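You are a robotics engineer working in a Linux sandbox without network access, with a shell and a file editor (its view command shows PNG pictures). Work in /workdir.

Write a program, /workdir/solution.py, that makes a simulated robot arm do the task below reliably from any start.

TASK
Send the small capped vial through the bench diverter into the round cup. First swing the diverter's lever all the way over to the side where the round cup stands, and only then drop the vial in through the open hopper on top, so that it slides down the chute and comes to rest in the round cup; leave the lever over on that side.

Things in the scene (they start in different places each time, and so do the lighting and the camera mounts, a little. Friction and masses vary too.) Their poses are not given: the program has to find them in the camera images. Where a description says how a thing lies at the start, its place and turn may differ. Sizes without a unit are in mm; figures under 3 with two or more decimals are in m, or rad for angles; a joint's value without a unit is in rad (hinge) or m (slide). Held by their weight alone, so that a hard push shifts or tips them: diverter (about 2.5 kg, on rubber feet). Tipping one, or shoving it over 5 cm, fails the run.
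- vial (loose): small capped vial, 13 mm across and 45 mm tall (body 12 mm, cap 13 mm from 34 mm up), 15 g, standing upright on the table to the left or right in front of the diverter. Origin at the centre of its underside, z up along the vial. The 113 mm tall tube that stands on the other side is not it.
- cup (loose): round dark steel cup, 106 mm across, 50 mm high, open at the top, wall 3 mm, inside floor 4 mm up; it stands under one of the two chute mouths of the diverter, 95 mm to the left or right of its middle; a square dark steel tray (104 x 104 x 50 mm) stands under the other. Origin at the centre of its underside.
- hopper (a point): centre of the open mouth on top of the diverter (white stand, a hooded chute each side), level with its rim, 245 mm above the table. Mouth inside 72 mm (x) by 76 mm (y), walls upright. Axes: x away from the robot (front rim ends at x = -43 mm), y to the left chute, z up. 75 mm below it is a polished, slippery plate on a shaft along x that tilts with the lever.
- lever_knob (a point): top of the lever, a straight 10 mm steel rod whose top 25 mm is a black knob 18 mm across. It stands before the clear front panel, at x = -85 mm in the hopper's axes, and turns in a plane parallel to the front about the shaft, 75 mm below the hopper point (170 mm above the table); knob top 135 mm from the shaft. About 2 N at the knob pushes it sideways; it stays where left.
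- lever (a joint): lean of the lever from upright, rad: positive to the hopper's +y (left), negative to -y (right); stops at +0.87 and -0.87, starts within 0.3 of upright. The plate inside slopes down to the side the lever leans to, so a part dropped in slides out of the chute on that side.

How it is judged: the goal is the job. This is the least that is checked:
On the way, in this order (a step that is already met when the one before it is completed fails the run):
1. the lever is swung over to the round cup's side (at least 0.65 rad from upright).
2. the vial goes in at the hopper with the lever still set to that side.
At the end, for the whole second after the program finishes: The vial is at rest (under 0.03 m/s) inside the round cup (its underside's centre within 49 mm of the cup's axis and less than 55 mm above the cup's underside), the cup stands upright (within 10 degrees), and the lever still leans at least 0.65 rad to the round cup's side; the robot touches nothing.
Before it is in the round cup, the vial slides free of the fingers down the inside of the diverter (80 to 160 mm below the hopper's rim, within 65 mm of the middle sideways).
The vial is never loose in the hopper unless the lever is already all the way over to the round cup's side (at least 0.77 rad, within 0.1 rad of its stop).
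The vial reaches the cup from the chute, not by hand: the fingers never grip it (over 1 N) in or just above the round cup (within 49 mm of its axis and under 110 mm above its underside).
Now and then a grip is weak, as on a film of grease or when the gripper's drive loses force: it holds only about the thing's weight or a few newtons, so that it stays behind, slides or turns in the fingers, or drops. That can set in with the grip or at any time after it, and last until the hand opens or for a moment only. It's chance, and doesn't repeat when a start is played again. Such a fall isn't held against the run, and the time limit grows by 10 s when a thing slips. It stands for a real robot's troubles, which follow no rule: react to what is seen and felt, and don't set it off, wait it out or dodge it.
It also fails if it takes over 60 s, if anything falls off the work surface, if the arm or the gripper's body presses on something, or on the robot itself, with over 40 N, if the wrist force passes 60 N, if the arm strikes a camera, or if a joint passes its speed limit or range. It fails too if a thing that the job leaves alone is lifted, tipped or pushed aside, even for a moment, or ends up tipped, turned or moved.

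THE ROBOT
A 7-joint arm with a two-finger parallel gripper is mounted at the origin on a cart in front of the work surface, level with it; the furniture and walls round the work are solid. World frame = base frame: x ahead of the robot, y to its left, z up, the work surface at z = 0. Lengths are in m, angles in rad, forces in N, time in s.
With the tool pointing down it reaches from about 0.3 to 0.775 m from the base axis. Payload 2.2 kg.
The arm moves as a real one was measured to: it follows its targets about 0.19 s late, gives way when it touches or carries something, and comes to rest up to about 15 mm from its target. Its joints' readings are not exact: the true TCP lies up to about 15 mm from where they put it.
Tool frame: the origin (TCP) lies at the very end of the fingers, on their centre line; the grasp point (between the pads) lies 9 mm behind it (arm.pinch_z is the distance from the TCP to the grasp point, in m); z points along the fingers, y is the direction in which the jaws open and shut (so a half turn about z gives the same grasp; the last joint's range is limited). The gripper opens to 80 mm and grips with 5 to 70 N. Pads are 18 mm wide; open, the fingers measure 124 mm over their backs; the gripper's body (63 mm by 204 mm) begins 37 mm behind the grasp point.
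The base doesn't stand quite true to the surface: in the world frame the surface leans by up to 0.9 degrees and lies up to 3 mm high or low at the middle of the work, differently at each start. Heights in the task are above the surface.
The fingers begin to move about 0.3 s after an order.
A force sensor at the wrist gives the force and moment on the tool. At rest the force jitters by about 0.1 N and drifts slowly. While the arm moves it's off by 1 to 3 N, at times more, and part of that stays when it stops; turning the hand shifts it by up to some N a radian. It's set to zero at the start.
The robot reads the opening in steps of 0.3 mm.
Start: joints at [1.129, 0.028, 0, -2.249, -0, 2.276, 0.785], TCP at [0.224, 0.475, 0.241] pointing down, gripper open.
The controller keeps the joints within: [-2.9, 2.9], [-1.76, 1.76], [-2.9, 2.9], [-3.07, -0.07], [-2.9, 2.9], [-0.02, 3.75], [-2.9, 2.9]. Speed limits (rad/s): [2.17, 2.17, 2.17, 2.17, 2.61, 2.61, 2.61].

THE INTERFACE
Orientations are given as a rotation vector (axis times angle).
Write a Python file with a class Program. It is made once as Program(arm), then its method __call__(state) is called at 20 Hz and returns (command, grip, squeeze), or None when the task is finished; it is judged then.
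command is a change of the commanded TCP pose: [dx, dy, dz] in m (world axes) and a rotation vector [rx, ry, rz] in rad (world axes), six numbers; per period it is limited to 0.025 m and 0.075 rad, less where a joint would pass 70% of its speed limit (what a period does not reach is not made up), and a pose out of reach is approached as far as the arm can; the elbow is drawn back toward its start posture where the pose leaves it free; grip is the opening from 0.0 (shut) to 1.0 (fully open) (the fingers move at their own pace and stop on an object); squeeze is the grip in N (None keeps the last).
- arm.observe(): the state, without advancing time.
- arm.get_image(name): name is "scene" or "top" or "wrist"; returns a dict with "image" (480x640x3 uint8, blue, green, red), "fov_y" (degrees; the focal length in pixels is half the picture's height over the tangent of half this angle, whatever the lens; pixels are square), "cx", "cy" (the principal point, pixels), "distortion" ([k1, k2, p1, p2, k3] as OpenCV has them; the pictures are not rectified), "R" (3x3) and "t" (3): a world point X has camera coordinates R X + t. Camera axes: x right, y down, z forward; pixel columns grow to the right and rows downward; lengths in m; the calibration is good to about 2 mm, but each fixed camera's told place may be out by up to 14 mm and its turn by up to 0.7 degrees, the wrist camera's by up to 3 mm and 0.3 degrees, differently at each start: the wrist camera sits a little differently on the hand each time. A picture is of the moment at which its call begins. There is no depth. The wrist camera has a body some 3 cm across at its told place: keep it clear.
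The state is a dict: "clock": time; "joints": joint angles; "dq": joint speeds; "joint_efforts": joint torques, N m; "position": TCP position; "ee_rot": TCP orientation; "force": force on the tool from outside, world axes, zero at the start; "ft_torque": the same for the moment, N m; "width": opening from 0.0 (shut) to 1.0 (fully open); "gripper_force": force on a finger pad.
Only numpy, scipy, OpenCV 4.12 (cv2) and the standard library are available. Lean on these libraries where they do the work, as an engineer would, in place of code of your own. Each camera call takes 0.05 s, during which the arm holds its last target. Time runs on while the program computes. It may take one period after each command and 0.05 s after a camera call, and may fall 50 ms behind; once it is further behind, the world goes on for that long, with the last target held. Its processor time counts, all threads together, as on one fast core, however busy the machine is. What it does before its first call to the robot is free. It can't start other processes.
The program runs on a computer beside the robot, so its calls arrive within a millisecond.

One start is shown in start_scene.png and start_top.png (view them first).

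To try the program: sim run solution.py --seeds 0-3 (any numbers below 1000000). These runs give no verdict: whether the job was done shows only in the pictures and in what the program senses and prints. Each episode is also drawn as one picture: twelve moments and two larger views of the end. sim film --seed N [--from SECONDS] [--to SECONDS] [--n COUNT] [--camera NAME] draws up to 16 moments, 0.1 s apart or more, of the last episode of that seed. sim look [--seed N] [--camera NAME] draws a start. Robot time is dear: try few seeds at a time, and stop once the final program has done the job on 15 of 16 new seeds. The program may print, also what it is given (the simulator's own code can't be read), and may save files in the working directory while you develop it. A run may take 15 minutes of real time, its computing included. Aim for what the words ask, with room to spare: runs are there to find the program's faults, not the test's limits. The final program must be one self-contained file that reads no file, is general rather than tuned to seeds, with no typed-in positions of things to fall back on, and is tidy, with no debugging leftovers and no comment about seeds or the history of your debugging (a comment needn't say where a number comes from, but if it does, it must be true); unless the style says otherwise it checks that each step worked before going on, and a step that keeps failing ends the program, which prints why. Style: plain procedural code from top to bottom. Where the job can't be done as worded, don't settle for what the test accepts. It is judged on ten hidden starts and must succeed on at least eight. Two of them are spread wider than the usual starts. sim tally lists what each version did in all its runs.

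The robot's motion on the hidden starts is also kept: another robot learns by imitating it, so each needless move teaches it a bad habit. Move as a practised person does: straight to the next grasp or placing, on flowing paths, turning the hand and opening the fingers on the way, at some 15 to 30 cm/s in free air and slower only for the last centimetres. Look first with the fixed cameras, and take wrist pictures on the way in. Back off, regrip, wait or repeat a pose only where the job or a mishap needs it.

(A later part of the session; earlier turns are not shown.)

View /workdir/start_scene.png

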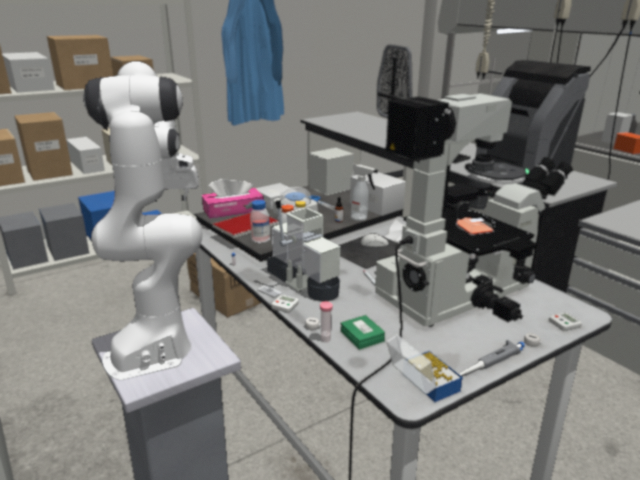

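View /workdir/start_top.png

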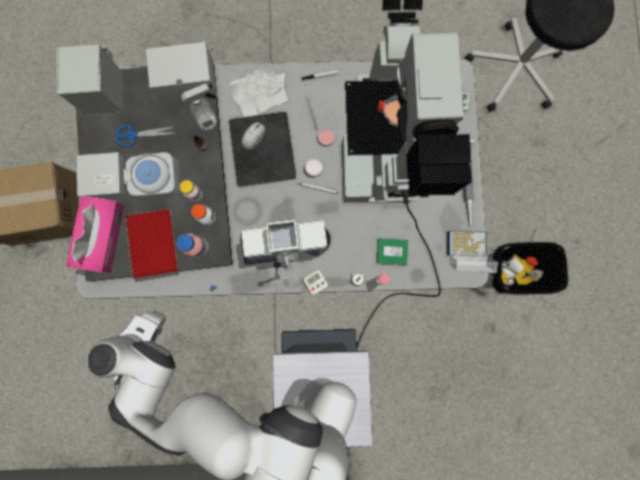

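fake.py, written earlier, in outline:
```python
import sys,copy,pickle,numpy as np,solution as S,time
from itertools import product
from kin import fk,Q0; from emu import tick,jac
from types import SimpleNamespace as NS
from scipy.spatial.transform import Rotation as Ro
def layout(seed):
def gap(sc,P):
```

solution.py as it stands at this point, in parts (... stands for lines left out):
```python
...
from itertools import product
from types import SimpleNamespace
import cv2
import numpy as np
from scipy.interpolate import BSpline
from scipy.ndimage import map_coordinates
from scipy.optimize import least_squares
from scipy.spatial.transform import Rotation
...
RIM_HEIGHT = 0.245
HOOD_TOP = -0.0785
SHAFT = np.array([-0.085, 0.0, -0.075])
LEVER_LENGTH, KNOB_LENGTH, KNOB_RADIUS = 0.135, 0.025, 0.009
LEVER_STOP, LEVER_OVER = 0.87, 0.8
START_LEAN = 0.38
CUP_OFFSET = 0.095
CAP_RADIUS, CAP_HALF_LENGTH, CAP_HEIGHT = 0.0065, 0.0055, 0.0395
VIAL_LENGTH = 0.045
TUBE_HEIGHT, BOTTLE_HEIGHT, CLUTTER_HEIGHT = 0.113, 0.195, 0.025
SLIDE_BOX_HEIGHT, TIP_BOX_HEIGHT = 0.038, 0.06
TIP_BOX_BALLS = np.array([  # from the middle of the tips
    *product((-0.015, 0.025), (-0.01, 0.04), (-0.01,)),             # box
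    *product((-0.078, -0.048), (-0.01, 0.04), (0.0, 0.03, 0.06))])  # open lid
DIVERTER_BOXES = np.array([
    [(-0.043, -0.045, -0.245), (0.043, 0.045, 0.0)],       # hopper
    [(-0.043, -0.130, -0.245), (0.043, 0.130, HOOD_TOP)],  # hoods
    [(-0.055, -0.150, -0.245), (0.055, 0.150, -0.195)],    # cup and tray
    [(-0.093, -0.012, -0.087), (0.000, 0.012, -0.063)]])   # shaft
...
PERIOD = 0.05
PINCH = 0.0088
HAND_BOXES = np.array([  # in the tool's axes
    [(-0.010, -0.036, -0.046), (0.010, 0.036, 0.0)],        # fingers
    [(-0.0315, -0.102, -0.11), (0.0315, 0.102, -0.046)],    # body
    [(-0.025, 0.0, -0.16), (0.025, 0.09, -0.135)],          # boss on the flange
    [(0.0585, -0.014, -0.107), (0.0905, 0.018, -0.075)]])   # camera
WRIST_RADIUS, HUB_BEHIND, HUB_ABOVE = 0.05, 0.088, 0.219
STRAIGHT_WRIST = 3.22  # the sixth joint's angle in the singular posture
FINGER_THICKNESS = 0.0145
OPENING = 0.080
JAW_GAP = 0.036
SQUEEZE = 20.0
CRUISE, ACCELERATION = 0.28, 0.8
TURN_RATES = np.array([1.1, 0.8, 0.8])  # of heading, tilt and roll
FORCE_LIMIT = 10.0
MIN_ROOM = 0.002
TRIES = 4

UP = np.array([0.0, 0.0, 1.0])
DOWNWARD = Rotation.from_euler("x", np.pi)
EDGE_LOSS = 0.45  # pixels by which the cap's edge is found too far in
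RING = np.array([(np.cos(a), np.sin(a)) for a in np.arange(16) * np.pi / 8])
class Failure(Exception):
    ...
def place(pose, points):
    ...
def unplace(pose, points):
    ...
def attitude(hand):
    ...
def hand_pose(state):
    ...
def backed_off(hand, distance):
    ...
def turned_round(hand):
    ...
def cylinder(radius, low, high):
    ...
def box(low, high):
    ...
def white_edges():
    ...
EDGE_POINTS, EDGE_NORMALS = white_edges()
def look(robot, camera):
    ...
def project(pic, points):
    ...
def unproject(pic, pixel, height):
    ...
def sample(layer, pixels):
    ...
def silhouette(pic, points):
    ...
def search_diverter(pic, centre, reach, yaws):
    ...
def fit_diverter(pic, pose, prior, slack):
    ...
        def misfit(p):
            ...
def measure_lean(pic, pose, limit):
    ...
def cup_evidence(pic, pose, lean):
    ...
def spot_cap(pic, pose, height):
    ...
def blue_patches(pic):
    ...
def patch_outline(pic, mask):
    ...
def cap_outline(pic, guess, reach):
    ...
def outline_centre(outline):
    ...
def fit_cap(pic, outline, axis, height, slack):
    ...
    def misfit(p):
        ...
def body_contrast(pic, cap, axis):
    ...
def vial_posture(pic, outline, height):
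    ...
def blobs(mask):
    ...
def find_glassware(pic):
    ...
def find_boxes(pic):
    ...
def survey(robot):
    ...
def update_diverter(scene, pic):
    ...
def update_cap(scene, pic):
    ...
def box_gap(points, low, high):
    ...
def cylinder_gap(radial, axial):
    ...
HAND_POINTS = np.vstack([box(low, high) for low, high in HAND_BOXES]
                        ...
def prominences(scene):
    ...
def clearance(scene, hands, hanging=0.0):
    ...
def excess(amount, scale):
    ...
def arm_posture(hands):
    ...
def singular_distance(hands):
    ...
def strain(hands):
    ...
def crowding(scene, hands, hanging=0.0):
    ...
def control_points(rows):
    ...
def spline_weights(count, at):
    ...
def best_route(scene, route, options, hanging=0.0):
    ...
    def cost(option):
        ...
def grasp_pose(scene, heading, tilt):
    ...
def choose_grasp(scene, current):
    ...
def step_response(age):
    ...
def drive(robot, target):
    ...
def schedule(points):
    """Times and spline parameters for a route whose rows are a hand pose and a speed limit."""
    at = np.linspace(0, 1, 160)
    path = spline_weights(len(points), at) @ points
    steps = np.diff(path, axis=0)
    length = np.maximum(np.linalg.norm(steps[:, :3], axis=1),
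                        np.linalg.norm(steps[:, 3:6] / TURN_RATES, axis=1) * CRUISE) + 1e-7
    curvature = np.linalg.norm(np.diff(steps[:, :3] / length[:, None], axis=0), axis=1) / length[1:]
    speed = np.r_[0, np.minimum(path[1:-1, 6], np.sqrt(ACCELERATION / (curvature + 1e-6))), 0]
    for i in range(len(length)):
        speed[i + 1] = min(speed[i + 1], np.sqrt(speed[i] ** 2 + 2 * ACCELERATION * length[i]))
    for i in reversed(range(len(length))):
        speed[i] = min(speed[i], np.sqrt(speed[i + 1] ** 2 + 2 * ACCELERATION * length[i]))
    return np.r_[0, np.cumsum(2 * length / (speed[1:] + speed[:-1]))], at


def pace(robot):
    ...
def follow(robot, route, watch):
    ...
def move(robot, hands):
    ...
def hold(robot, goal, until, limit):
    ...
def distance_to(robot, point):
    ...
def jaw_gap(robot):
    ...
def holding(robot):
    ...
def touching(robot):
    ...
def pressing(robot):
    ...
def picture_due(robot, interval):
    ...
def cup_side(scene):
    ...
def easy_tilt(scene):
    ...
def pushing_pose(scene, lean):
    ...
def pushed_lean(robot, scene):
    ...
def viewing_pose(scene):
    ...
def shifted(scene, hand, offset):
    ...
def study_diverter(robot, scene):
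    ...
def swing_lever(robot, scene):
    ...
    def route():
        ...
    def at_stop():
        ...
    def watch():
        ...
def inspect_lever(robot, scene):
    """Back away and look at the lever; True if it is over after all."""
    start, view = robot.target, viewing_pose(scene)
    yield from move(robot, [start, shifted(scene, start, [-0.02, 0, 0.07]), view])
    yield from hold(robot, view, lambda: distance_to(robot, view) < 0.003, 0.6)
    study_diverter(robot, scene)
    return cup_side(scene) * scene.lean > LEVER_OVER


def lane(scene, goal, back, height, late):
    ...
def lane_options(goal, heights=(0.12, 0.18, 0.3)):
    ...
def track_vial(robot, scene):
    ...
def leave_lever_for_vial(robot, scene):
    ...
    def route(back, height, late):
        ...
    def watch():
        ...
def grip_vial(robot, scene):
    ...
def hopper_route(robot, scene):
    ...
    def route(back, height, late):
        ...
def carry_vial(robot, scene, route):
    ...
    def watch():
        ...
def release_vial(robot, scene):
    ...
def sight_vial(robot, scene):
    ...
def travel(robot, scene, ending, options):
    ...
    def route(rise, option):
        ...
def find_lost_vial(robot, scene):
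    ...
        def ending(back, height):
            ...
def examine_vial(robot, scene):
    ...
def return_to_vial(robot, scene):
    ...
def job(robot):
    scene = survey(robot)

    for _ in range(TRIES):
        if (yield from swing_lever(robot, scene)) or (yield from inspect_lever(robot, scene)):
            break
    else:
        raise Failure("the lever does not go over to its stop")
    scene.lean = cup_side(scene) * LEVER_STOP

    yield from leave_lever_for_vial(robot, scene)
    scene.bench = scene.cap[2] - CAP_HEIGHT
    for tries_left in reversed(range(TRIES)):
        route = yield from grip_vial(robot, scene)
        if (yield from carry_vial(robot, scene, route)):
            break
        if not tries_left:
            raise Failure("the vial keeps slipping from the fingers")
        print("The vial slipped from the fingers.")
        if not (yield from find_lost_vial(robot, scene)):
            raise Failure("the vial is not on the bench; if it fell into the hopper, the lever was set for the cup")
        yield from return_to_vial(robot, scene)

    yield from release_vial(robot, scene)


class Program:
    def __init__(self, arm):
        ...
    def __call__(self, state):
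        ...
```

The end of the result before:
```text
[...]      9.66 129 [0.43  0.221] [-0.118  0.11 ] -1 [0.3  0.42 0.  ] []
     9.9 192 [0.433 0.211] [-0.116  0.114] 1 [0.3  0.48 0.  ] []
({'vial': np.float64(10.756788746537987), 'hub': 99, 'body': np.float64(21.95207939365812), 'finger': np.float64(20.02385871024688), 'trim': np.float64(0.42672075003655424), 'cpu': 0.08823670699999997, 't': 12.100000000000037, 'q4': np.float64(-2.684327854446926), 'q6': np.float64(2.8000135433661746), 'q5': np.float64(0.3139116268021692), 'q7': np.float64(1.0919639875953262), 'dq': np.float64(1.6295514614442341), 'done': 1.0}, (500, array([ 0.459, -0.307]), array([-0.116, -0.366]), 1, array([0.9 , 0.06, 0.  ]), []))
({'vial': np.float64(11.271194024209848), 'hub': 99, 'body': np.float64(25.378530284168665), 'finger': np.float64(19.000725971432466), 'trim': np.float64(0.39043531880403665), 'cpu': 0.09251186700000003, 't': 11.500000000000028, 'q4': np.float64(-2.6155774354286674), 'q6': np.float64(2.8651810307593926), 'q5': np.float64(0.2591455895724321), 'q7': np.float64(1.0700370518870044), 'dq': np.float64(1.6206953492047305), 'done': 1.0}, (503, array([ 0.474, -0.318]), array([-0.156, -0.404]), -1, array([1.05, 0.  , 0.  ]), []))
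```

```bash
cd /workdir && export OMP_NUM_THREADS=1 OPENBLAS_NUM_THREADS=1; python3 - <<'E' | sed 's/np.float64//g'
import fake as F,numpy as np
for k,sc in F.SC.items():
    if sc.cap[1]<-.2:
        r,i=F.run(k);print(*i,{a:round(float(v),2) for a,v in r.items() if a in('body','finger','t','q7','dq','trim')})
E
python3 fake.py 106 | sed -n '18,62p' | cut -c1-170; python3 fake.py 183 | sed -n '18,62p' | cut -c1-170
```

```text
101 [ 0.373 -0.301] [-0.2   -0.298] 1 [-0.45  0.    0.  ] [] {'body': 34.12, 'finger': 18.98, 'trim': 0.55, 't': 11.55, 'q7': 0.96, 'dq': 0.69}
106 [ 0.438 -0.29 ] [-0.076 -0.37 ] -1 [1.2 0.  0. ] [] {'body': 32.74, 'finger': 16.66, 'trim': 7.36, 't': 11.65, 'q7': 1.28, 'dq': 1.84}
107 [ 0.441 -0.331] [-0.13  -0.414] -1 [1.05 0.   0.  ] [] {'body': 24.71, 'finger': 17.88, 'trim': 0.54, 't': 11.3, 'q7': 1.13, 'dq': 1.67}
108 [ 0.386 -0.248] [-0.16  -0.246] 1 [-0.  0.  0.] [] {'body': 34.74, 'finger': 19.59, 'trim': 0.57, 't': 11.3, 'q7': 1.03, 'dq': 0.9}
118 [ 0.377 -0.254] [-0.17  -0.288] 1 [-0.15  0.    0.  ] [] {'body': 35.47, 'finger': 19.39, 'trim': 0.56, 't': 11.9, 'q7': 1.1, 'dq': 0.81}
121 [ 0.467 -0.286] [-0.074 -0.33 ] 1 [1.35 0.   0.  ] [] {'body': 24.45, 'finger': 18.1, 'trim': 0.5, 't': 12.35, 'q7': 1.33, 'dq': 1.77}
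137 [ 0.413 -0.317] [-0.144 -0.378] -1 [-0.3   0.06  0.  ] [] {'body': 29.11, 'finger': 17.43, 'trim': 0.52, 't': 11.4, 'q7': 1.15, 'dq': 0.69}
140 [ 0.403 -0.314] [-0.182 -0.476] -1 [-0.45  0.06  0.  ] [] {'body': 24.99, 'finger': 16.87, 'trim': 0.46, 't': 12.0, 'q7': 1.28, 'dq': 0.69}
147 [ 0.374 -0.213] [-0.142 -0.342] -1 [-0.  0.  0.] [] {'body': 32.39, 'finger': 15.53, 'trim': 0.76, 't': 10.9, 'q7': 1.27, 'dq': 0.85}
158 [ 0.395 -0.308] [-0.126 -0.412] -1 [-0.6   0.06  0.  ] [] {'body': 27.68, 'finger': 16.99, 'trim': 0.56, 't': 11.3, 'q7': 1.23, 'dq': 0.71}
169 [ 0.413 -0.203] [-0.154 -0.272] 1 [-0.  0.  0.] [] {'body': 34.9, 'finger': 19.01, 'trim': 0.57, 't': 11.5, 'q7': 1.06, 'dq': 0.79}
173 [ 0.403 -0.315] [-0.142 -0.374] 1 [-0.6   0.06  0.  ] [] {'body': 24.36, 'finger': 18.84, 'trim': 0.54, 't': 11.85, 'q7': 1.09, 'dq': 0.69}
180 [ 0.4   -0.265] [-0.172 -0.392] 1 [-0.15  0.    0.  ] [] {'body': 37.69, 'finger': 21.7, 'trim': 0.49, 't': 12.45, 'q7': 1.25, 'dq': 0.81}
183 [ 0.408 -0.275] [-0.184 -0.416] 1 [-0.15  0.06  0.  ] [] {'body': 35.95, 'finger': 21.79, 'trim': 0.47, 't': 12.55, 'q7': 1.27, 'dq': 0.82}
187 [ 0.403 -0.254] [-0.116 -0.388] -1 [-0.15  0.    0.  ] [] {'body': 31.32, 'finger': 15.56, 'trim': 0.73, 't': 11.05, 'q7': 1.26, 'dq': 0.93}
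193 [ 0.41  -0.219] [-0.12 -0.34] -1 [-0.15  0.    0.  ] [] {'body': 31.02, 'finger': 16.04, 'trim': 0.7, 't': 10.95, 'q7': 1.33, 'dq': 0.9}
196 [ 0.381 -0.31 ] [-0.204 -0.274] -1 [0.3 0.  0. ] [] {'body': 27.3, 'finger': 19.46, 'trim': 0.54, 't': 10.9, 'q7': 0.9, 'dq': 1.08}
197 [ 0.382 -0.304] [-0.194 -0.408] -1 [0.9 0.  0. ] [] {'body': 26.51, 'finger': 17.8, 'trim': 0.5, 't': 11.75, 'q7': 1.21, 'dq': 1.62}
201 [ 0.361 -0.249] [-0.136 -0.33 ] 1 [-0.  0.  0.] [] {'body': 34.74, 'finger': 18.11, 'trim': 0.69, 't': 11.6, 'q7': 1.17, 'dq': 0.93}
203 [ 0.41 -0.3 ] [-0.148 -0.422] -1 [-0.45  0.06  0.  ] [] {'body': 27.09, 'finger': 17.83, 'trim': 0.49, 't': 11.35, 'q7': 1.2, 'dq': 0.69}
216 [ 0.397 -0.346] [-0.164 -0.366] 1 [-0.3   0.06  0.  ] [] {'body': 25.6, 'finger': 19.05, 'trim': 0.5, 't': 11.85, 'q7': 1.01, 'dq': 0.7}
217 [ 0.412 -0.299] [-0.25 -0.4 ] -1 [-0.3   0.06  0.  ] [] {'body': 26.75, 'finger': 18.86, 'trim': 0.44, 't': 11.4, 'q7': 1.03, 'dq': 0.69}
500 [ 0.459 -0.307] [-0.116 -0.366] 1 [0.9  0.06 0.  ] [] {'body': 21.95, 'finger': 20.02, 'trim': 0.43, 't': 12.1, 'q7': 1.09, 'dq': 1.63}
503 [ 0.474 -0.318] [-0.156 -0.404] -1 [1.05 0.   0.  ] [] {'body': 25.38, 'finger': 19.0, 'trim': 0.39, 't': 11.5, 'q7': 1.07, 'dq': 1.62}
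1.80 swing [-0.124  0.113  0.102] [ 0.107  0.225 -0.   ] [ 0.65 -0.44 -0.2  -2.51 -0.12  2.3   1.21] [99 99 99] [0. 0. 0.]
1.90 swing [-0.114  0.1    0.097] [ 0.056  0.236 -0.   ] [ 0.62 -0.43 -0.21 -2.52 -0.12  2.33  1.23] [99 99 99] [0. 0. 0.]
2.00 swing [-0.105  0.088  0.091] [ 0.014  0.246 -0.   ] [ 0.59 -0.42 -0.21 -2.52 -0.13  2.36  1.24] [99 99 99] [0. 0. 0.]
2.10 swing [-0.097  0.079  0.083] [-0.019  0.253 -0.   ] [ 0.57 -0.4  -0.22 -2.53 -0.13  2.39  1.25] [99 99 99] [ 0.  0. -0.]
2.20 swing [-0.091  0.073  0.074] [-0.038  0.257 -0.   ] [ 0.55 -0.38 -0.22 -2.54 -0.13  2.42  1.25] [99 99 99] [ 0.  0. -0.]
2.30 swing [-0.088  0.07   0.063] [-0.045  0.259 -0.   ] [ 0.54 -0.36 -0.22 -2.55 -0.12  2.46  1.25] [99 99 99] [ 0.  0. -0.]
2.40 swing [-0.086  0.068  0.053] [-0.045  0.259 -0.   ] [ 0.54 -0.34 -0.22 -2.56 -0.12  2.49  1.24] [99 99 99] [ 0.  0. -0.]
2.50 swing [-0.084  0.065  0.046] [-0.043  0.258 -0.   ] [ 0.53 -0.33 -0.22 -2.57 -0.12  2.51  1.22] [99 99 99] [ 0.  0. -0.]
2.60 swing [-0.084  0.058  0.044] [-0.041  0.258 -0.   ] [ 0.51 -0.33 -0.22 -2.58 -0.12  2.52  1.21] [99 99 99] [ 0.  0. -0.]
2.70 swing [-0.084  0.049  0.045] [-0.04   0.257 -0.   ] [ 0.5  -0.34 -0.22 -2.59 -0.12  2.51  1.19] [99 99 99] [ 0.  0. -0.]
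2.80 swing [-0.084  0.038  0.047] [-0.039  0.257  0.   ] [ 0.48 -0.35 -0.22 -2.59 -0.13  2.5   1.18] [99 99 99] [ 0.  0. -0.]
2.90 swing [-0.084  0.027  0.049] [-0.04   0.257  0.   ] [ 0.46 -0.37 -0.23 -2.6  -0.14  2.49  1.16] [99 99 99] [ 0.  0. -0.]
3.00 swing [-0.084  0.015  0.05 ] [-0.04   0.257  0.   ] [ 0.44 -0.38 -0.23 -2.61 -0.14  2.49  1.14] [99 99 99] [ 0.  0. -0.]
3.10 swing [-0.084  0.004  0.049] [-0.04   0.257  0.   ] [ 0.42 -0.39 -0.24 -2.62 -0.15  2.49  1.12] [99 99 99] [ 0.  0. -0.]
3.20 swing [-0.084 -0.007  0.047] [-0.04   0.257  0.   ] [ 0.4  -0.39 -0.24 -2.63 -0.15  2.5   1.1 ] [99 99 99] [0. 0. 0.]
3.30 swing [-0.084 -0.017  0.044] [-0.04   0.257  0.   ] [ 0.38 -0.4  -0.25 -2.64 -0.16  2.5   1.08] [99 99 99] [ 0. -0.  0.]
3.40 swing [-0.084 -0.028  0.04 ] [-0.04   0.257  0.   ] [ 0.36 -0.4  -0.25 -2.65 -0.16  2.52  1.06] [99 99 99] [ 0. -0.  0.]
3.50 swing [-0.084 -0.038  0.035] [-0.04   0.257  0.   ] [ 0.34 -0.39 -0.26 -2.66 -0.17  2.53  1.04] [99 99 99] [ 0. -0.  0.]
3.60 swing [-0.084 -0.047  0.03 ] [-0.04   0.257  0.   ] [ 0.32 -0.39 -0.26 -2.67 -0.17  2.55  1.02] [99 99 99] [ 0. -0.  0.]
3.70 swing [-0.084 -0.055  0.024] [-0.04   0.257  0.   ] [ 0.31 -0.38 -0.26 -2.68 -0.17  2.56  1.01] [99 99 99] [ 0. -0.  0.]
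3.80 swing [-0.084 -0.061  0.019] [-0.04   0.257  0.   ] [ 0.29 -0.37 -0.27 -2.69 -0.17  2.58  0.99] [99 99 99] [ 0. -0.  0.]
3.90 swing [-0.084 -0.066  0.014] [-0.04   0.257 -0.   ] [ 0.28 -0.36 -0.27 -2.69 -0.17  2.59  0.98] [99 99 99] [ 0. -0. -0.]
4.00 swing [-0.084 -0.07   0.011] [-0.04   0.257 -0.   ] [ 0.27 -0.35 -0.26 -2.7  -0.17  2.61  0.97] [99 99 99] [ 0. -0. -0.]
4.10 swing [-0.084 -0.072  0.008] [-0.04   0.257 -0.   ] [ 0.26 -0.35 -0.26 -2.7  -0.17  2.62  0.96] [99 99 99] [ 0. -0. -0.]
4.20 leave [-0.084 -0.074  0.006] [-0.04   0.257 -0.   ] [ 0.25 -0.34 -0.26 -2.7  -0.16  2.62  0.96] [173.  33.  99.] [ 0.  0. -0.]
4.30 leave [-0.084 -0.074  0.005] [-0.04   0.257 -0.   ] [ 0.24 -0.34 -0.25 -2.7  -0.16  2.63  0.95] [172.  33.  99.] [ 0.  0. -0.]
4.40 leave [-0.084 -0.074  0.006] [-0.04   0.257  0.   ] [ 0.24 -0.34 -0.24 -2.7  -0.16  2.62  0.95] [173.  34.  99.] [ 0.  0. -0.]
4.50 leave [-0.086 -0.072  0.01 ] [-0.04   0.257  0.   ] [ 0.23 -0.36 -0.23 -2.7  -0.15  2.61  0.95] [177.  37.  99.] [ 0.  0. -0.]
4.60 leave [-0.093 -0.069  0.015] [-0.04   0.257  0.   ] [ 0.22 -0.39 -0.21 -2.72 -0.15  2.59  0.96] [185.  45.  99.] [-0. -0. -0.]
4.70 leave [-0.108 -0.066  0.021] [-0.04   0.257  0.001] [ 0.22 -0.45 -0.2  -2.75 -0.15  2.56  0.97] [198.  55.  17.] [-0. -0. -0.]
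4.80 leave [-0.126 -0.064  0.025] [-0.039  0.257  0.   ] [ 0.2  -0.52 -0.18 -2.8  -0.15  2.54  0.98] [212.  62.  30.] [ 0. -0. -0.]
4.90 leave [-0.144 -0.067  0.025] [-0.028  0.255 -0.001] [ 0.19 -0.59 -0.17 -2.85 -0.16  2.51  0.97] [224.  69.  43.] [ 0. -0. -0.]
5.00 leave [-0.156 -0.076  0.023] [ 0.005  0.248 -0.001] [ 0.18 -0.64 -0.18 -2.88 -0.18  2.49  0.93] [231.  74.  54.] [ 0.  0. -0.]
5.10 leave [-0.164 -0.092  0.019] [ 0.073  0.234 -0.001] [ 0.16 -0.66 -0.21 -2.9  -0.21  2.47  0.84] [236.  76.  60.] [-0.  0.  0.]
5.20 leave [-0.167 -0.115  0.014] [0.168 0.215 0.001] [ 0.14 -0.66 -0.27 -2.9  -0.25  2.46  0.71] [235.  75.  67.] [-0.  0.  0.]
5.30 leave [-0.166 -0.141  0.009] [0.276 0.192 0.002] [ 0.12 -0.63 -0.33 -2.88 -0.3   2.45  0.56] [231.  74.  71.] [-0. -0.  0.]
5.40 leave [-0.164 -0.169  0.004] [0.387 0.169 0.002] [ 0.11 -0.59 -0.39 -2.85 -0.33  2.44  0.4 ] [223.  73.  82.] [-0. -0.  0.]
5.50 leave [-0.16  -0.197 -0.002] [0.496 0.146 0.   ] [ 0.11 -0.54 -0.46 -2.81 -0.35  2.44  0.24] [211.  72.  96.] [-0. -1. -0.]
5.60 leave [-0.155 -0.224 -0.008] [ 0.603  0.123 -0.001] [ 0.11 -0.48 -0.52 -2.76 -0.36  2.43  0.07] [196.  76. 114.] [ 0. -0. -0.]
5.70 leave [-0.15  -0.25  -0.013] [ 0.709  0.101 -0.002] [ 0.12 -0.41 -0.58 -2.71 -0.35  2.43 -0.1 ] [182.  85. 134.] [ 0. -0.  0.]
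5.80 leave [-0.144 -0.276 -0.02 ] [ 0.813  0.08  -0.002] [ 0.14 -0.34 -0.64 -2.66 -0.32  2.43 -0.28] [171.  99. 156.] [ 0. -0.  0.]
5.90 leave [-0.139 -0.301 -0.026] [ 0.914  0.059 -0.002] [ 0.16 -0.27 -0.7  -2.6  -0.27  2.44 -0.46] [162. 115. 175.] [ 1. -0.  0.]
6.00 leave [-0.133 -0.323 -0.034] [ 1.007  0.04  -0.002] [ 0.17 -0.18 -0.74 -2.54 -0.2   2.44 -0.64] [155. 132. 153.] [ 1. -1. -0.]
6.10 leave [-0.126 -0.343 -0.042] [ 1.089  0.024 -0.001] [ 0.18 -0.1  -0.78 -2.49 -0.11  2.44 -0.82] [151. 136. 132.] [ 1. -2. -1.]
6.20 leave [-0.12  -0.358 -0.052] [ 1.151  0.012 -0.   ] [ 0.17 -0.02 -0.78 -2.45 -0.02  2.45 -0.97] [146. 124. 116.] [ 1. -3. -1.]
1.80 swing [-0.22   0.047  0.105] [ 0.256  0.285 -0.   ] [ 0.65 -0.38 -0.24 -2.46 -0.13  2.38  1.03] [99 99 99] [0. 0. 0.]
1.90 swing [-0.203  0.031  0.107] [ 0.199  0.303 -0.   ] [ 0.61 -0.37 -0.25 -2.45 -0.14  2.4   1.04] [99 99 99] [0. 0. 0.]
2.00 swing [-0.187  0.016  0.108] [ 0.145  0.321 -0.   ] [ 0.58 -0.35 -0.26 -2.45 -0.14  2.42  1.05] [99 99 99] [ 0.  0. -0.]
2.10 swing [-0.171  0.001  0.108] [ 0.093  0.338 -0.   ] [ 0.55 -0.33 -0.26 -2.44 -0.14  2.45  1.07] [99 99 99] [ 0.  0. -0.]
2.20 swing [-0.156 -0.013  0.106] [ 0.044  0.354 -0.   ] [ 0.52 -0.31 -0.27 -2.43 -0.14  2.48  1.08] [99 99 99] [ 0.  0. -0.]
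2.30 swing [-0.143 -0.025  0.103] [-0.001  0.369 -0.   ] [ 0.49 -0.29 -0.28 -2.42 -0.14  2.51  1.09] [99 99 99] [ 0.  0. -0.]
2.40 swing [-0.13  -0.037  0.099] [-0.042  0.382 -0.   ] [ 0.46 -0.26 -0.29 -2.41 -0.13  2.54  1.09] [99 99 99] [ 0.  0. -0.]
2.50 swing [-0.118 -0.047  0.095] [-0.079  0.395 -0.   ] [ 0.44 -0.24 -0.29 -2.4  -0.12  2.57  1.1 ] [99 99 99] [ 0.  0. -0.]
2.60 swing [-0.107 -0.056  0.09 ] [-0.112  0.405 -0.   ] [ 0.42 -0.21 -0.29 -2.4  -0.11  2.6   1.11] [99 99 99] [ 0.  0. -0.]
2.70 swing [-0.098 -0.063  0.083] [-0.139  0.414 -0.   ] [ 0.41 -0.18 -0.3  -2.39 -0.1   2.63  1.11] [99 99 99] [ 0.  0. -0.]
2.80 swing [-0.091 -0.067  0.074] [-0.155  0.419 -0.   ] [ 0.39 -0.15 -0.3  -2.39 -0.09  2.66  1.1 ] [99 99 99] [ 0.  0. -0.]
2.90 swing [-0.087 -0.068  0.064] [-0.161  0.421 -0.   ] [ 0.39 -0.13 -0.29 -2.39 -0.08  2.69  1.1 ] [99 99 99] [0. 0. 0.]
3.00 swing [-0.085 -0.066  0.054] [-0.161  0.421 -0.   ] [ 0.38 -0.1  -0.28 -2.39 -0.06  2.72  1.09] [99 99 99] [0. 0. 0.]
3.10 swing [-0.084 -0.061  0.047] [-0.159  0.421 -0.   ] [ 0.38 -0.08 -0.27 -2.39 -0.05  2.73  1.09] [99 99 99] [0. 0. 0.]
3.20 swing [-0.084 -0.053  0.045] [-0.158  0.42   0.   ] [ 0.38 -0.07 -0.26 -2.39 -0.04  2.74  1.09] [99 99 99] [0. 0. 0.]
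3.30 swing [-0.084 -0.043  0.046] [-0.157  0.42   0.   ] [ 0.38 -0.06 -0.24 -2.37 -0.03  2.73  1.1 ] [99 99 99] [0. 0. 0.]
3.40 swing [-0.084 -0.032  0.048] [-0.157  0.42   0.   ] [ 0.38 -0.06 -0.23 -2.36 -0.03  2.72  1.12] [99 99 99] [0. 0. 0.]
3.50 swing [-0.084 -0.02   0.049] [-0.157  0.42   0.   ] [ 0.38 -0.05 -0.21 -2.35 -0.02  2.72  1.13] [99 99 99] [0. 0. 0.]
3.60 swing [-0.084 -0.009  0.049] [-0.157  0.42   0.   ] [ 0.39 -0.04 -0.19 -2.34 -0.02  2.72  1.15] [99 99 99] [0. 0. 0.]
3.70 swing [-0.084  0.002  0.048] [-0.157  0.42   0.   ] [ 0.39 -0.03 -0.18 -2.33 -0.01  2.72  1.16] [99 99 99] [0. 0. 0.]
3.80 swing [-0.084  0.013  0.046] [-0.157  0.42   0.   ] [ 0.39 -0.01 -0.16 -2.31 -0.    2.72  1.17] [99 99 99] [0. 0. 0.]
3.90 swing [-0.084  0.023  0.042] [-0.157  0.42   0.   ] [ 0.4   0.   -0.15 -2.3   0.    2.73  1.19] [99 99 99] [ 0. -0.  0.]
4.00 swing [-0.084  0.033  0.038] [-0.157  0.42   0.   ] [ 0.4   0.02 -0.14 -2.29  0.01  2.74  1.2 ] [99 99 99] [ 0. -0.  0.]
4.10 swing [-0.084  0.043  0.032] [-0.157  0.42   0.   ] [ 0.4   0.04 -0.13 -2.29  0.01  2.75  1.21] [99 99 99] [ 0. -0.  0.]
4.20 swing [-0.084  0.051  0.027] [-0.157  0.42   0.   ] [ 0.41  0.06 -0.12 -2.28  0.02  2.76  1.22] [99 99 99] [ 0. -0.  0.]
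4.30 swing [-0.084  0.059  0.021] [-0.157  0.42   0.   ] [ 0.41  0.08 -0.11 -2.27  0.02  2.77  1.23] [99 99 99] [ 0. -0.  0.]
4.40 swing [-0.084  0.064  0.016] [-0.157  0.42   0.   ] [ 0.41  0.09 -0.1  -2.27  0.02  2.78  1.23] [99 99 99] [ 0. -0.  0.]
4.50 swing [-0.084  0.068  0.012] [-0.157  0.42   0.   ] [ 0.41  0.11 -0.1  -2.26  0.02  2.79  1.24] [99 99 99] [ 0. -0.  0.]
4.60 swing [-0.084  0.071  0.009] [-0.157  0.42  -0.   ] [ 0.41  0.12 -0.09 -2.26  0.03  2.79  1.24] [99 99 99] [ 0. -0.  0.]
4.70 swing [-0.084  0.073  0.007] [-0.157  0.42  -0.   ] [ 0.41  0.12 -0.09 -2.26  0.03  2.8   1.24] [99 99 99] [ 0. -0.  0.]
4.80 leave [-0.084  0.074  0.006] [-0.157  0.42  -0.   ] [ 0.4   0.13 -0.08 -2.26  0.03  2.8   1.24] [183.  38.  99.] [ 0. -0.  0.]
4.90 leave [-0.084  0.074  0.006] [-0.157  0.42  -0.   ] [ 0.4   0.13 -0.08 -2.26  0.03  2.8   1.25] [183.  38.  99.] [ 0. -0.  0.]
5.00 leave [-0.085  0.073  0.008] [-0.157  0.42  -0.   ] [ 0.4   0.12 -0.08 -2.26  0.02  2.8   1.25] [185.  40.  99.] [ 0. -0.  0.]
5.10 leave [-0.088  0.07   0.013] [-0.157  0.42  -0.   ] [ 0.4   0.1  -0.08 -2.27  0.02  2.79  1.25] [191.  46.  99.] [ 0. -0.  0.]
5.20 leave [-0.095  0.067  0.019] [-0.157  0.42   0.   ] [ 0.4   0.07 -0.08 -2.29  0.01  2.78  1.25] [201.  56.  99.] [-0. -0. -0.]
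5.30 leave [-0.105  0.064  0.024] [-0.157  0.42   0.   ] [ 0.4   0.03 -0.07 -2.33  0.01  2.78  1.26] [212.  65.  22.] [-0. -0. -0.]
5.40 leave [-0.115  0.06   0.025] [-0.157  0.417 -0.   ] [ 0.39  0.   -0.07 -2.36  0.    2.78  1.27] [221.  70.  27.] [-0. -0. -0.]
5.50 leave [-0.123  0.051  0.022] [-0.157  0.41  -0.   ] [ 0.39 -0.02 -0.07 -2.39 -0.    2.78  1.26] [228.  71.  34.] [-0. -0. -0.]
5.60 leave [-0.129  0.033  0.017] [-0.157  0.397 -0.   ] [ 0.38 -0.05 -0.08 -2.43 -0.01  2.78  1.24] [236.  71.  42.] [-0.  0.  0.]
5.70 leave [-0.135  0.01   0.011] [-0.156  0.379 -0.   ] [ 0.36 -0.08 -0.1  -2.48 -0.02  2.78  1.21] [242.  70.  52.] [-0.  0.  0.]
5.80 leave [-0.14  -0.017  0.004] [-0.156  0.358  0.   ] [ 0.33 -0.1  -0.12 -2.52 -0.03  2.77  1.18] [247.  69.  64.] [-0.  0.  0.]
5.90 leave [-0.145 -0.045 -0.004] [-0.155  0.337  0.   ] [ 0.3  -0.12 -0.14 -2.55 -0.04  2.77  1.14] [250.  76.  76.] [-0.  0.  0.]
6.00 leave [-0.15  -0.073 -0.011] [-0.155  0.316  0.   ] [ 0.28 -0.14 -0.16 -2.58 -0.05  2.76  1.1 ] [252.  86.  80.] [-0. -0.  0.]
6.10 leave [-0.153 -0.1   -0.018] [-0.155  0.295  0.   ] [ 0.25 -0.15 -0.19 -2.61 -0.07  2.75  1.05] [254.  96.  91.] [ 0. -0.  0.]
6.20 leave [-0.157 -0.127 -0.024] [-0.154  0.275  0.   ] [ 0.22 -0.16 -0.21 -2.63 -0.08  2.75  1.01] [257. 102. 108.] [ 0. -0.  0.]
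```

```bash
cd /workdir && python3 - <<'E'
s=open('solution.py').read()
def rep(a,b):
    global s
    assert s.count(a)==1,a
    s=s.replace(a,b)
rep('''    steps = np.diff(path, axis=0)
    length =''','''    path[:, 3] -= np.arctan2(path[:, 1], path[:, 0])
    steps = np.diff(path, axis=0)
    length =''')
rep("np.array([1.1, 0.8, 0.8])  # of heading, tilt and roll","np.array([1.2, 0.8, 0.8])  # of heading (against the arm's plane), tilt and roll")
rep('''    scene = survey(robot)

''','''    scene = survey(robot)
    if abs(scene.cup) < 0.1:  # from above, cup and tray look too much alike
        yield from inspect_lever(robot, scene)

''')
rep('"""Back away and look at the lever; True if it is over after all."""','"""Look at the diverter from in front; True if the lever is over on the cup\'s side."""')
open('solution.py','w').write(s)
E
export OMP_NUM_THREADS=1 OPENBLAS_NUM_THREADS=1; python3 fake.py 100 220 | cut -c1-160;  python3 fake.py 1000 1200 | cut -c1-160
```

```text
t [ 4.15 10.15 11.05 12.35 15.  ]
     15.0 1097 [0.466 0.19 ] [-0.089  0.124] 1 [3.142 0.42  0.   ] []
     14.5 1119 [0.5   0.202] [-0.085  0.129] 1 [3.292 0.48  0.   ] []
     14.25 1095 [0.497 0.194] [-0.094  0.089] -1 [3.292 0.48  0.   ] []
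     13.1 1115 [0.419 0.351] [-0.229  0.366] 1 [0.6  0.54 0.  ] []
     12.7 1090 [0.39  0.455] [-0.239  0.451] -1 [0.15 0.06 0.  ] []
     12.6 1110 [0.419 0.369] [-0.136  0.332] 1 [0.9  0.54 0.  ] []
q4 [-2.97 -2.92 -2.74 -2.6  -2.51]
     -2.97 1186 [0.401 0.186] [-0.057  0.213] 1 [-0.3  0.   0. ] []
     -2.97 1132 [ 0.381 -0.176] [-0.113 -0.155] -1 [-0.3   0.36  0.  ] []
q6 [2.67 2.8  2.89 3.55 3.66]
     3.66 1140 [0.437 0.174] [-0.099  0.153] 1 [0.15 0.48 0.  ] []
     3.63 1107 [ 0.47  -0.115] [-0.1   -0.123] -1 [-0.3   0.48  0.  ] []
q7 [0.78 0.84 1.15 2.13 2.59]
     2.59 1095 [0.497 0.194] [-0.094  0.089] -1 [3.292 0.48  0.   ] []
     2.56 1119 [0.5   0.202] [-0.085  0.129] 1 [3.292 0.48  0.   ] []
q5 [0.09 0.14 0.22 0.35 0.55]
     0.55 1095 [0.497 0.194] [-0.094  0.089] -1 [3.292 0.48  0.   ] []
     0.53 1119 [0.5   0.202] [-0.085  0.129] 1 [3.292 0.48  0.   ] []
     0.49 1097 [0.466 0.19 ] [-0.089  0.124] 1 [3.142 0.42  0.   ] []
     0.41 1010 [ 0.462 -0.153] [-0.057 -0.222] -1 [-0.    0.42  0.  ] []
     0.4 1132 [ 0.381 -0.176] [-0.113 -0.155] -1 [-0.3   0.36  0.  ] []
     0.4 1126 [ 0.432 -0.114] [-0.101 -0.198] -1 [-0.   0.3  0. ] []
dq [0.61 0.69 0.85 1.27 1.33]
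     1.33 1015 [0.419 0.178] [-0.135  0.09 ] -1 [0.15 0.36 0.  ] []
     1.32 1170 [0.396 0.219] [-0.13   0.151] 1 [0.45 0.36 0.  ] []
trim [0.35 0.41 0.53 0.91 1.15]
     1.15 1023 [ 0.391 -0.122] [-0.141 -0.085] 1 [-0.15  0.3   0.  ] []
     1.1 1076 [ 0.44 -0.13] [-0.098 -0.185] -1 [-0.15  0.36  0.  ] []
cpu [0.05 0.07 0.08 0.12 0.16]
     0.16 1000 [ 0.507 -0.123] [-0.113 -0.178] -1 [-0.15  0.42  0.  ] []
     0.13 1018 [ 0.403 -0.164] [-0.131 -0.195] -1 [-0.3   0.24  0.  ] []
done [0. 1. 1. 1. 1.]
     0.0 1138 [ 0.442 -0.11 ] [-0.101 -0.122] -1 None ['Stopped: there is no room for the hand round the vial.']
hub [11.84 33.81 99.   99.   99.  ]
     11.84 1075 [ 0.472 -0.153] [-0.09  -0.158] 1 [0.15 0.06 0.  ] []
     14.69 1145 [ 0.403 -0.272] [-0.115 -0.262] -1 [-0.15  0.    0.  ] []
     17.4 1109 [ 0.386 -0.225] [-0.13  -0.251] -1 [-0.15  0.    0.  ] []
     26.39 1010 [ 0.462 -0.153] [-0.057 -0.222] -1 [-0.    0.42  0.  ] []
     28.04 1153 [ 0.4   -0.149] [-0.157 -0.252] -1 [0.15 0.   0.  ] []
     28.12 1126 [ 0.432 -0.114] [-0.101 -0.198] -1 [-0.   0.3  0. ] []
body [-4.91 -3.81 26.35 35.92 37.7 ]
     -4.91 1032 [ 0.386 -0.334] [-0.266 -0.272] 1 [0.15 0.   0.  ] []
     -4.9 1113 [ 0.387 -0.222] [-0.245 -0.192] 1 [0.15 0.   0.  ] []
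     -4.72 1055 [ 0.375 -0.183] [-0.248 -0.15 ] 1 [-0.  0.  0.] []
     -4.66 1004 [ 0.376 -0.162] [-0.3   -0.128] -1 [0.15 0.   0.  ] []
     -4.63 1078 [ 0.438 -0.15 ] [-0.172 -0.165] 1 [-0.15  0.    0.  ] []
     -4.63 1190 [ 0.447 -0.084] [-0.184 -0.097] -1 [-0.3  0.   0. ] []
finger [12.83 16.36 18.87 21.19 99.  ]
     12.83 1012 [0.441 0.197] [-0.072  0.186] -1 [-0.15  0.06  0.  ] []
     15.46 1195 [ 0.387 -0.173] [-0.13  -0.317] -1 [-0.15  0.    0.  ] []
     15.6 1044 [ 0.483 -0.081] [-0.091 -0.134] -1 [-0.3   0.48  0.  ] []
     15.85 1088 [ 0.401 -0.308] [-0.119 -0.452] -1 [-0.15  0.06  0.  ] []
     15.86 1181 [0.457 0.229] [-0.108  0.122] -1 [2.542 0.06  0.   ] []
     15.9 1164 [ 0.395 -0.164] [-0.131 -0.28 ] -1 [0.15 0.   0.  ] []
vial [ 7.76  9.67 11.08 11.36 99.  ]
     7.76 1010 [ 0.462 -0.153] [-0.057 -0.222] -1 [-0.    0.42  0.  ] []
     8.41 1047 [ 0.481 -0.156] [-0.085 -0.194] -1 [-0.    0.36  0.  ] []
     8.53 1003 [ 0.47  -0.141] [-0.111 -0.185] -1 [-0.    0.36  0.  ] []
     8.91 1140 [0.437 0.174] [-0.099  0.153] 1 [0.15 0.48 0.  ] []
     9.17 1142 [ 0.504 -0.096] [-0.103 -0.166] -1 [-0.    0.42  0.  ] []
     9.17 1015 [0.419 0.178] [-0.135  0.09 ] -1 [0.15 0.36 0.  ] []
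multiprocessing.pool.RemoteTraceback: 
"""
Traceback (most recent call last):
  File "/workdir/fake.py", line 45, in run
    if np.linalg.norm(T[:3,3]-tp['p0'])>.025 and np.linalg.norm(T[:2,3]-d[:2])>.03: g[2]=gap(sc,F@T[:3,:3].T+T[:3,3])
                              ~~^^^^^^
KeyError: 'p0'
"""

The above exception was the direct cause of the following exception:

Traceback (most recent call last):
  File "/workdir/fake.py", line 56, in <module>
    R=Pool(4).map(run,range(int(sys.argv[1]),int(sys.argv[2])),1)
KeyError: 'p0'
```

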